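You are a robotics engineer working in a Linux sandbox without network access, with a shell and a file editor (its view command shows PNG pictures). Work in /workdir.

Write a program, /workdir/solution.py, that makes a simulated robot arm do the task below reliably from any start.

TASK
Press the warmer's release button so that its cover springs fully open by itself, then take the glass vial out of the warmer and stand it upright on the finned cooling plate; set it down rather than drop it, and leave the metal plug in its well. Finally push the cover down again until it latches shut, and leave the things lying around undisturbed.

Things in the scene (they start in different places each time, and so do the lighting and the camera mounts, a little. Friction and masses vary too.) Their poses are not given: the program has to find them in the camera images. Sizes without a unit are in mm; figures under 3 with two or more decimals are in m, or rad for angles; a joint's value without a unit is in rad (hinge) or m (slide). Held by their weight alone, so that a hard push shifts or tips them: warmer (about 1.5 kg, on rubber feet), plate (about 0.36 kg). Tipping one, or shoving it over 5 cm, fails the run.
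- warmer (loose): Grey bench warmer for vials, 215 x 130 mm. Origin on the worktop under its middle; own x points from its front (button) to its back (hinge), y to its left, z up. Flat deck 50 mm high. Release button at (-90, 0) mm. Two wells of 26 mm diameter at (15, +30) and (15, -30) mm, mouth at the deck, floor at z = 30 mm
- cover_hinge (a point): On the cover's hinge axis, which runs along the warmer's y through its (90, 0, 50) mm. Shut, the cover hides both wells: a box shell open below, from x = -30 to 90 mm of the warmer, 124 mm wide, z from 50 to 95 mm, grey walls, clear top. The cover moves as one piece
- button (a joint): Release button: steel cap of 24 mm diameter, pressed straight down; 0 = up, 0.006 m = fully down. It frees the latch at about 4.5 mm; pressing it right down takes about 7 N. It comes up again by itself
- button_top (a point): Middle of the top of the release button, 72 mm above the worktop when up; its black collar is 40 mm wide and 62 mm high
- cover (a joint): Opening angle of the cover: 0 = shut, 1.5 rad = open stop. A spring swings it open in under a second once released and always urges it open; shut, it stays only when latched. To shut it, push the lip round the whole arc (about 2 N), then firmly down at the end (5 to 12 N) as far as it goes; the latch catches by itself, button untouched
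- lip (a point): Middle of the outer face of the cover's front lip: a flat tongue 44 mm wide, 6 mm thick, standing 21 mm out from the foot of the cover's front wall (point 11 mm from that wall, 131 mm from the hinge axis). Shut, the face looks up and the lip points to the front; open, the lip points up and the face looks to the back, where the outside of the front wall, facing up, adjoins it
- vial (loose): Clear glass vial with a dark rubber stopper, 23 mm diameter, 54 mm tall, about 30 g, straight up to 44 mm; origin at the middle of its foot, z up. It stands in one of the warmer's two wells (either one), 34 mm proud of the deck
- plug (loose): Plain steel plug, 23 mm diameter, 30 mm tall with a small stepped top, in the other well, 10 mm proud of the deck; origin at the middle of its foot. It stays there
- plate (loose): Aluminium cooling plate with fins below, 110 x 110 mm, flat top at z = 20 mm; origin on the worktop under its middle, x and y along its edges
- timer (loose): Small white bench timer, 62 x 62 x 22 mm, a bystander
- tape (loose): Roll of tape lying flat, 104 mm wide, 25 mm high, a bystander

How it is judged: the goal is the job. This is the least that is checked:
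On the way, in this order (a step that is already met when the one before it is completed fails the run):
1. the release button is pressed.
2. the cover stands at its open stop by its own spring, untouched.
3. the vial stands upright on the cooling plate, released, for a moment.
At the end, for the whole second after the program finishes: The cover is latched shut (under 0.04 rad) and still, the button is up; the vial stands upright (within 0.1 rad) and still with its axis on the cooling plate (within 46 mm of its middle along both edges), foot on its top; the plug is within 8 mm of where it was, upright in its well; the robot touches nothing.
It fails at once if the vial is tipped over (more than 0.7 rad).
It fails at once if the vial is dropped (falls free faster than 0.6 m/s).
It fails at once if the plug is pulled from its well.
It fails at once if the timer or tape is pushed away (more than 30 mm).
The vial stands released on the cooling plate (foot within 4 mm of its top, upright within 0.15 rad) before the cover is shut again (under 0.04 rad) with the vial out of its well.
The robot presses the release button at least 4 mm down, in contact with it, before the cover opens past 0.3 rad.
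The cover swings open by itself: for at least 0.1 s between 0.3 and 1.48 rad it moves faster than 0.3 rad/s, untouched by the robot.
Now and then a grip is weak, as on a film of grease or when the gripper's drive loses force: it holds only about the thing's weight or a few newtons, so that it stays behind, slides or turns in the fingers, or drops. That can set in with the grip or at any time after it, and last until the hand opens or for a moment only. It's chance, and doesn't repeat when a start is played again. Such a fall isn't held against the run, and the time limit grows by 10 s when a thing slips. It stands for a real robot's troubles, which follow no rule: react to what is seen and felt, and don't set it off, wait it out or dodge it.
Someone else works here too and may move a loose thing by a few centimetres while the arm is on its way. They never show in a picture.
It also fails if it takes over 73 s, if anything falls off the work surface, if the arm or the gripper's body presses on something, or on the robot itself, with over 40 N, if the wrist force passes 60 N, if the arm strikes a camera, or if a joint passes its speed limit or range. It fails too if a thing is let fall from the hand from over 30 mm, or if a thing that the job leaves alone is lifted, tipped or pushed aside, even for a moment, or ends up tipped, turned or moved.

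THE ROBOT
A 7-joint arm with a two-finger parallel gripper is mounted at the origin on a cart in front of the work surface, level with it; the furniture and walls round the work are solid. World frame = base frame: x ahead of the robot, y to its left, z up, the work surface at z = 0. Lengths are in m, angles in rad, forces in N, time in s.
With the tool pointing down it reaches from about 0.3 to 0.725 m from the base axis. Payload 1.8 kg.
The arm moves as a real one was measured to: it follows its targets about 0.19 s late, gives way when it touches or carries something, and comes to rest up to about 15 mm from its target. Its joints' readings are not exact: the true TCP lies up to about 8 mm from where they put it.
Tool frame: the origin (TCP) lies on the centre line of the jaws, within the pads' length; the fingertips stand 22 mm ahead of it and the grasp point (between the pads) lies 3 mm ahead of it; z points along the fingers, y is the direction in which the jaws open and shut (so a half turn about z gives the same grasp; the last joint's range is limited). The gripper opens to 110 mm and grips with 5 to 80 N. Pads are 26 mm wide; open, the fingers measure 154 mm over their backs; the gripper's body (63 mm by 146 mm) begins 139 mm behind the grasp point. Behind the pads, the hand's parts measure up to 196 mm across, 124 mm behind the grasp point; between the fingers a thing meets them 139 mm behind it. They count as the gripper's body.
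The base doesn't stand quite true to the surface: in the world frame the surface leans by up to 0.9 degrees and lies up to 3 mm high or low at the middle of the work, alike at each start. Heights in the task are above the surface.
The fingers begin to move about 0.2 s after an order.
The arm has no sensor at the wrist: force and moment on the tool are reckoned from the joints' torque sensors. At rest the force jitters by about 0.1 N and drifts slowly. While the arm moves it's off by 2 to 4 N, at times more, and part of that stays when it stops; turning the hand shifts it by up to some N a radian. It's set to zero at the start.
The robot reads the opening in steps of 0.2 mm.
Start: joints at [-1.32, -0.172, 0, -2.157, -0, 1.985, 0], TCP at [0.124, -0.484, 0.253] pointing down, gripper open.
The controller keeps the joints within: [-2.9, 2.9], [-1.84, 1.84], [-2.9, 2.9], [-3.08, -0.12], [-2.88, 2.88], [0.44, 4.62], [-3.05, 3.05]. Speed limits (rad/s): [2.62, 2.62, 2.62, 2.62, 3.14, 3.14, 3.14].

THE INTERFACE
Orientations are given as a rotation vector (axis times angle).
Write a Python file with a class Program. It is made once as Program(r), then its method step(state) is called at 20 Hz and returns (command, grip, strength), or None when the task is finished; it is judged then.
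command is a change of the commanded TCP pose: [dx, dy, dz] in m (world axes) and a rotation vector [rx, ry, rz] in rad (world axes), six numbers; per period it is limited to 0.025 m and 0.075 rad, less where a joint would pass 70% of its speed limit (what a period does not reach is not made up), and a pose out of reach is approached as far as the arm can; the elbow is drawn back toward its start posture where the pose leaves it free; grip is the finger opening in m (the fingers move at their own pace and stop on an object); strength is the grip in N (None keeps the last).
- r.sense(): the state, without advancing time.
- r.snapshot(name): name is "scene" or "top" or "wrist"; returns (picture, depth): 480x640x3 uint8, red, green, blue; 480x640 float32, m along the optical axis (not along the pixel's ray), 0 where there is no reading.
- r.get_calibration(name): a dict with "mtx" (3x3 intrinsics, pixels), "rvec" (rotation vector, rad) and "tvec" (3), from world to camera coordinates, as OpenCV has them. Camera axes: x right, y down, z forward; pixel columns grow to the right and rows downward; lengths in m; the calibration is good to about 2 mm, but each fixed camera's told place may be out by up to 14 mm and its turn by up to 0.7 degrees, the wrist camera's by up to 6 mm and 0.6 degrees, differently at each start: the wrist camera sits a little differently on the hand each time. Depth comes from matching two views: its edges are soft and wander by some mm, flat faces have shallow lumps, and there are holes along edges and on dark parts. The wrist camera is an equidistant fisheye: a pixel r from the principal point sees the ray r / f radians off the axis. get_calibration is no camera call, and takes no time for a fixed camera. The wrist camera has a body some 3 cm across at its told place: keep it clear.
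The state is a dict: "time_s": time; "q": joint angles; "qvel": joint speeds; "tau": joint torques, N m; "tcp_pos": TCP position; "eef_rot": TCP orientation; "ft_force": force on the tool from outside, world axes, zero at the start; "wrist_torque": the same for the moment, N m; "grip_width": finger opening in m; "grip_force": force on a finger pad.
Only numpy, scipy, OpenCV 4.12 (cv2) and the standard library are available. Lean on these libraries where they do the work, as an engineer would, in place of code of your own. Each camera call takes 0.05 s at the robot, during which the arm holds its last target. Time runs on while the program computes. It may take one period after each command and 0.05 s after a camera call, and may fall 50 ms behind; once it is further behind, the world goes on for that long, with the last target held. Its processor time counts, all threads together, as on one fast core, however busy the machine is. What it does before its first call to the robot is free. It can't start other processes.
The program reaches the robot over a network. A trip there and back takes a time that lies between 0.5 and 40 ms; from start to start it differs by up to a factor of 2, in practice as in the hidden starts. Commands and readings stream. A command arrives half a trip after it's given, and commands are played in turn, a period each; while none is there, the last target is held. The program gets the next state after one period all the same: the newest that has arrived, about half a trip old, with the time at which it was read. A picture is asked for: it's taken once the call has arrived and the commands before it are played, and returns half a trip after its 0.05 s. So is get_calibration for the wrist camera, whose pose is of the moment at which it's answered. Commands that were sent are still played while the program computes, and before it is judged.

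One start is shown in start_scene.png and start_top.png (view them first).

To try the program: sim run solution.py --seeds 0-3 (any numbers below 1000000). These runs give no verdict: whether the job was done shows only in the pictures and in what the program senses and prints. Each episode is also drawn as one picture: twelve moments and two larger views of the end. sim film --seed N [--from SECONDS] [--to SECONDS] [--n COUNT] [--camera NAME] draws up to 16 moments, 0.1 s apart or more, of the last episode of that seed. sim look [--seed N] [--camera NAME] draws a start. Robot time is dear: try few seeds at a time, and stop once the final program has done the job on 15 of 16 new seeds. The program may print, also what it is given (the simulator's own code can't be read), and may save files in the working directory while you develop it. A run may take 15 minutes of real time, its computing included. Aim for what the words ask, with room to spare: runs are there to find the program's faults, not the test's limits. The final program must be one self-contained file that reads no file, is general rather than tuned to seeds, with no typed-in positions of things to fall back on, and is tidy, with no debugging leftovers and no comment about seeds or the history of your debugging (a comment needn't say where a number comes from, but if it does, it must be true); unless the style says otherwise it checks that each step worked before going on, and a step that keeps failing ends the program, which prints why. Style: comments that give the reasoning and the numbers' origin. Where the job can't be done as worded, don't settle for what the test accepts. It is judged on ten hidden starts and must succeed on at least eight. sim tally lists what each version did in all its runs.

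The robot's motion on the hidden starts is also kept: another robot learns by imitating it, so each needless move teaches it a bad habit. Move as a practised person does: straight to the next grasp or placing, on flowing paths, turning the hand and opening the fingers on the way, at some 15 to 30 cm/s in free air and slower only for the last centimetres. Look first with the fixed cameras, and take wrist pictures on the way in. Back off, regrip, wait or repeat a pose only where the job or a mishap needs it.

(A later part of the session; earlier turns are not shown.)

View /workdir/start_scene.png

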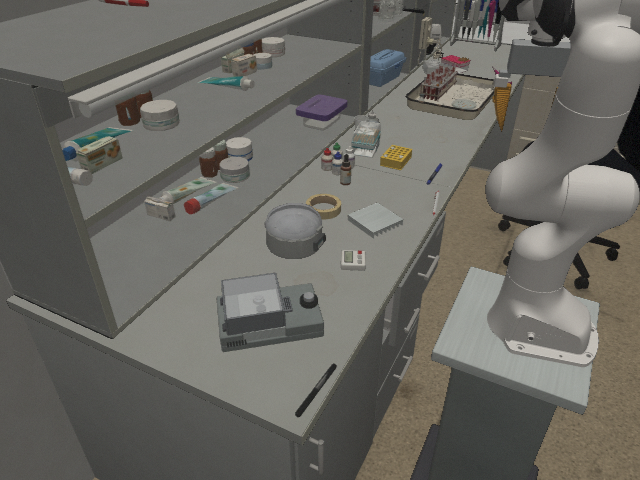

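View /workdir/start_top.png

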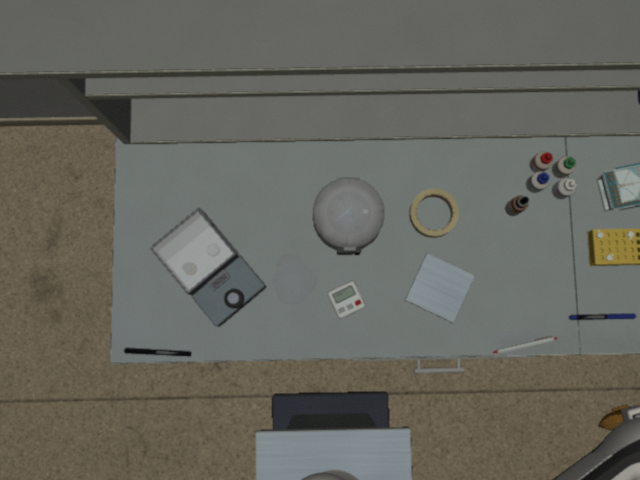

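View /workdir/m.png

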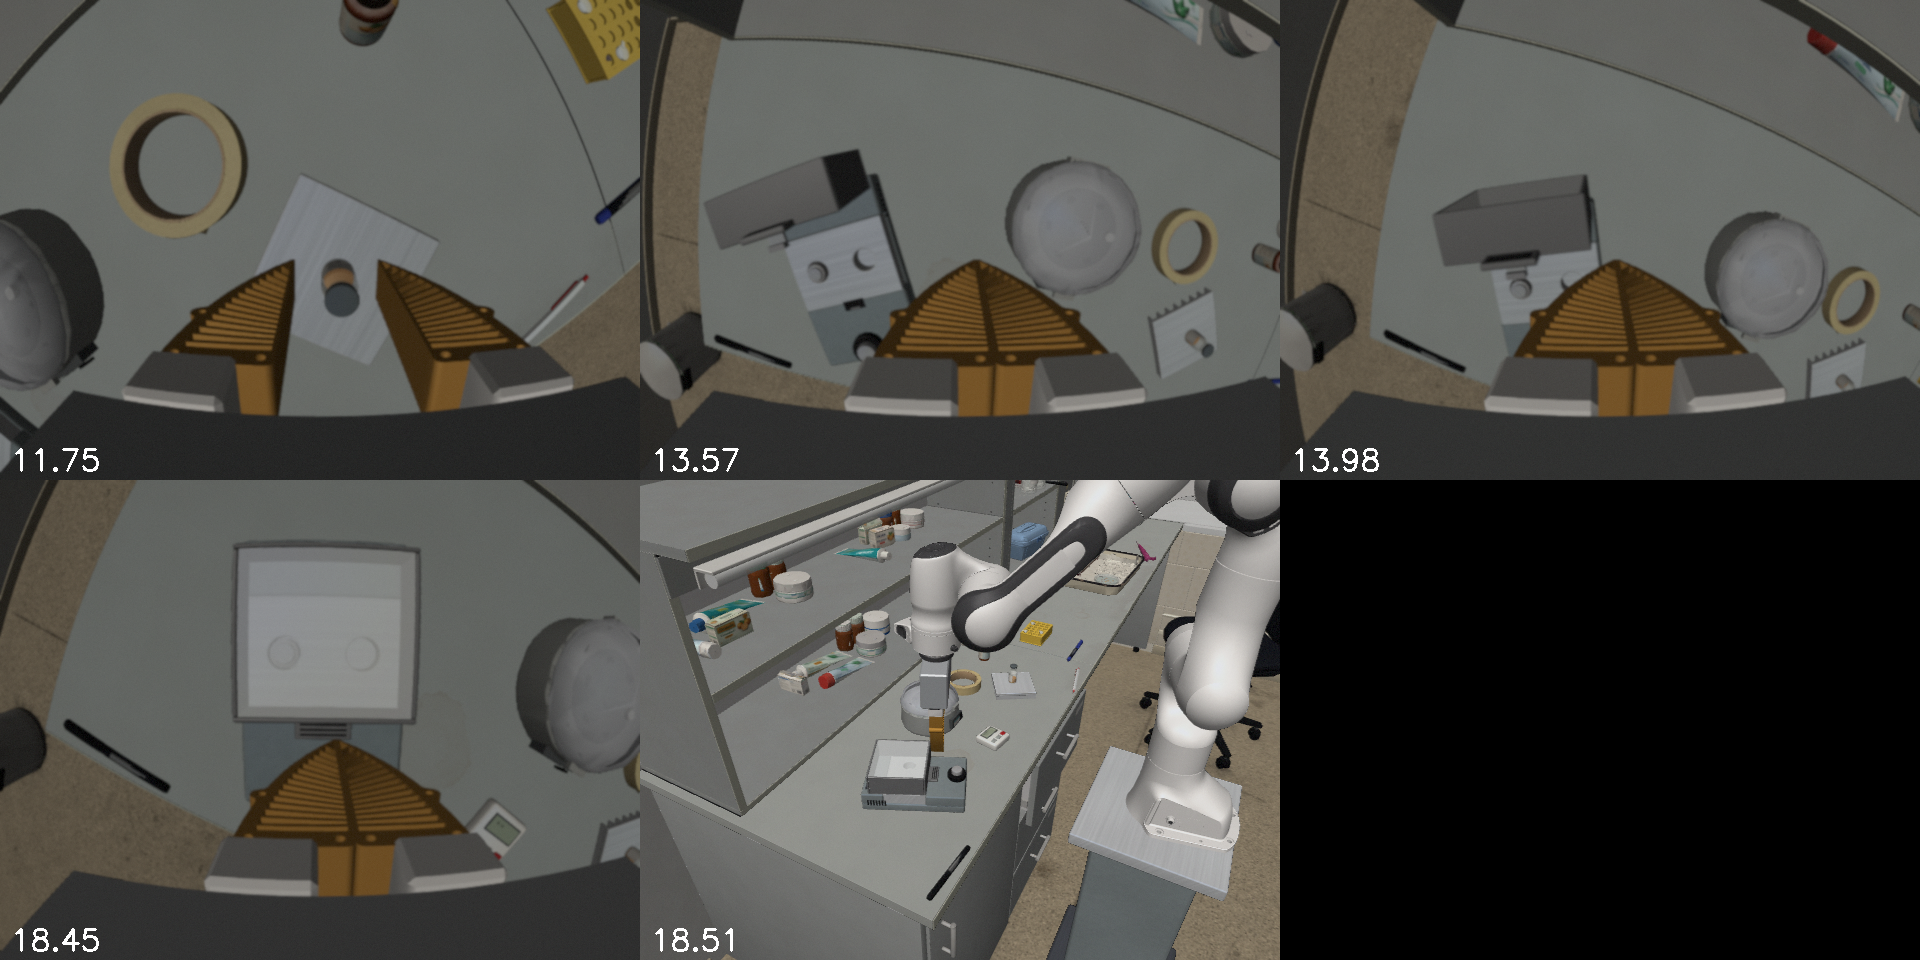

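```bash
cd /workdir; cat > fit2.py <<'E'
import pickle,numpy as np,sys
from scipy.spatial.transform import Rotation as Ro
from scipy.ndimage import gaussian_filter1d as gf
np.set_printoptions(precision=3,suppress=True,linewidth=170)
DH=[(0,.333,0),(0,0,-1),(0,.316,1),(.0825,0,1),(-.0825,.384,-1),(0,0,1),(.088,0,1)]
def jac(q,p):
    T=np.eye(4);C=[]
    for (a,d,s),t in zip(DH,q):
        c=1-abs(s);ct,st=np.cos(t),np.sin(t)
        T=T@np.array([[ct,-st,0,a],[st*c,ct*c,-s,-s*d],[st*s,ct*s,c,c*d],[0,0,0,1]])
        C.append(np.r_[np.cross(T[:3,2],p-T[:3,3]),T[:3,2]])
    return np.array(C).T,T
runs=[]
for n in sys.argv[1:]:
    log=pickle.load(open(f'd/run_{n}.pkl','rb'))[0]
    t=np.array([l['st']['time_s'] for l in log]);S=[l['st'] for l in log]
    bad=np.array([('press' in l['tag']) or l['st']['grip_force']>.1 and l['st']['grip_width']<.005 for l in log]);bad=np.convolve(bad,np.ones(12))[:len(t)]>0
    z=np.array([Ro.from_rotvec(s['eef_rot']).as_matrix()[:,2] for s in S])
    runs.append((t,np.array([l['goal']-l['err'][:3] for l in log])-.022*z,np.array([s['tcp_pos'] for s in S]),~bad,np.array([s['q'] for s in S]),np.array([s['qvel'] for s in S])))
J,T=jac(runs[0][4][0],runs[0][2][0]);print(T[:3,:3].T@(runs[0][2][0]-T[:3,3]))
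for kx in (0,400,750,1500):
  for d in(.03,.08,.13):
    A=[];B=[]
    for t,c,x,m,q,qd in runs:
        cd=np.array([np.interp(t-d,t,c[:,k]) for k in range(3)]).T
        qdd=np.gradient(gf(qd,1,axis=0),t,axis=0);sg=np.zeros(7)
        for i in range(1,len(t)):
            sg=np.clip(sg+(q[i]-q[i-1])/.002,-1,1)
            if not m[i]:continue
            J,_=jac(q[i],x[i]);Jf,_=jac(q[i],_[:3,3]+.107*_[:3,2]);K=np.diag([40,30,50,25,35,25,10.])+Jf.T@np.diag([kx]*3+[15*(kx>0)]*3)@Jf
            G=(J@np.linalg.inv(K))[:3]
            A.append(np.c_[G*qd[i],G*sg,G,J[:3]@qd[i],J[:3]@qdd[i]]);B.append(cd[i]-x[i])
    A=np.vstack(A);B=np.concatenate(B)
    w=np.linalg.lstsq(A,B,rcond=1e-5)[0];w0=np.linalg.lstsq(A[:,-2:],B,rcond=None)[0]
    print(kx,d,(B-A@w).reshape(-1,3).std(0)*1e3,(B-A[:,-2:]@w0).reshape(-1,3).std(0)*1e3,w)
E
python3 fit2.py 1337 1339 1340 1344
```

```text
[ 0.    -0.     0.326]
0 0.03 [4.839 5.068 4.988] [7.564 6.401 5.192] [ 0.87   1.913 -3.201  1.622 -1.794  3.61   0.     0.022  0.002  0.155  0.014  0.698 -0.164  0.    -1.432 -0.088  1.47   0.09   0.59  -0.377  0.     0.202  0.025]
0 0.08 [3.871 3.841 3.864] [7.149 5.407 4.383] [ 0.661  2.039 -3.097  1.664 -1.735  3.461  0.     0.054  0.007  0.13   0.032  0.719 -0.116  0.    -1.117 -0.107  1.176  0.061  0.334 -0.283  0.     0.158  0.018]
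0 0.13 [3.223 3.247 3.141] [6.886 5.068 4.06 ] [ 0.387  2.131 -2.881  1.658 -1.69   3.298  0.     0.074  0.006  0.108  0.049  0.729 -0.073  0.    -0.894 -0.123  0.953  0.037  0.194 -0.209  0.     0.114  0.011]
400 0.03 [3.643 4.864 3.934] [7.564 6.401 5.192] [10.972  6.554 -9.35   6.097 -0.881  2.794 24.734  1.256  0.995  1.981  0.315  0.94   0.014 -1.489 -2.266 -2.124  1.52  -1.34   1.869  0.995 -6.776  0.159  0.026]
400 0.08 [2.763 3.503 2.79 ] [7.149 5.407 4.383] [  7.291   6.002 -13.241   4.974  -0.517   2.251  25.986   1.251   0.847   1.551   0.4     0.984   0.106  -1.209  -1.539  -1.993   1.205  -1.098   1.351   0.956  -5.979
   0.131   0.019]
400 0.13 [2.269 2.822 2.093] [6.886 5.068 4.06 ] [  4.19    5.673 -15.041   3.939  -0.261   1.757  24.918   1.198   0.71    1.173   0.486   1.014   0.191  -0.843  -0.956  -1.893   0.818  -0.91    0.961   0.923  -5.083
   0.098   0.013]
750 0.03 [3.782 4.911 4.045] [7.564 6.401 5.192] [ 16.699  10.335 -17.848  10.176  -2.229   2.183  20.774   1.865   1.367   2.625   0.615   1.048   0.057   3.768  -4.306  -2.439   1.96   -1.693   0.739   0.519  -3.693
   0.164   0.025]
750 0.08 [2.828 3.663 2.919] [7.149 5.407 4.383] [ 11.353   9.715 -24.854   8.372  -2.285   1.672  -9.721   1.705   1.149   2.068   0.774   1.071   0.157   4.756  -2.98   -2.26    2.219  -1.28    0.139   0.507  -3.575
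   0.134   0.018]
750 0.13 [2.247 3.074 2.224] [6.886 5.068 4.06 ] [  6.673   9.322 -27.97    6.676  -2.095   1.214 -21.945   1.559   0.96    1.559   0.932   1.087   0.249   4.435  -1.89   -2.137   2.17   -0.97   -0.26    0.501  -3.184
   0.1     0.012]
1500 0.03 [4.165 4.942 4.317] [7.564 6.401 5.192] [ 11.779  23.333 -32.06   26.111   2.454   1.599 -17.106   1.746   1.868   2.698   1.021   0.842  -0.069   1.181  -5.729  -2.212  -0.516  -0.615   0.587  -0.375  -1.254
   0.182   0.026]
1500 0.08 [3.213 3.597 3.172] [7.149 5.407 4.383] [  3.994  22.049 -40.752  22.059   2.993   1.116 -21.784   1.845   1.684   2.018   1.728   0.859   0.053   1.019  -3.62   -2.275   0.331  -0.185   0.18   -0.22   -0.409
   0.147   0.019]
1500 0.13 [2.653 2.952 2.438] [6.886 5.068 4.06 ] [ -1.999  21.137 -43.24   18.231   3.434   0.686 -22.587   1.787   1.497   1.333   2.307   0.882   0.162   0.651  -1.996  -2.331   0.75    0.131  -0.059  -0.102   0.393
   0.109   0.013]
```

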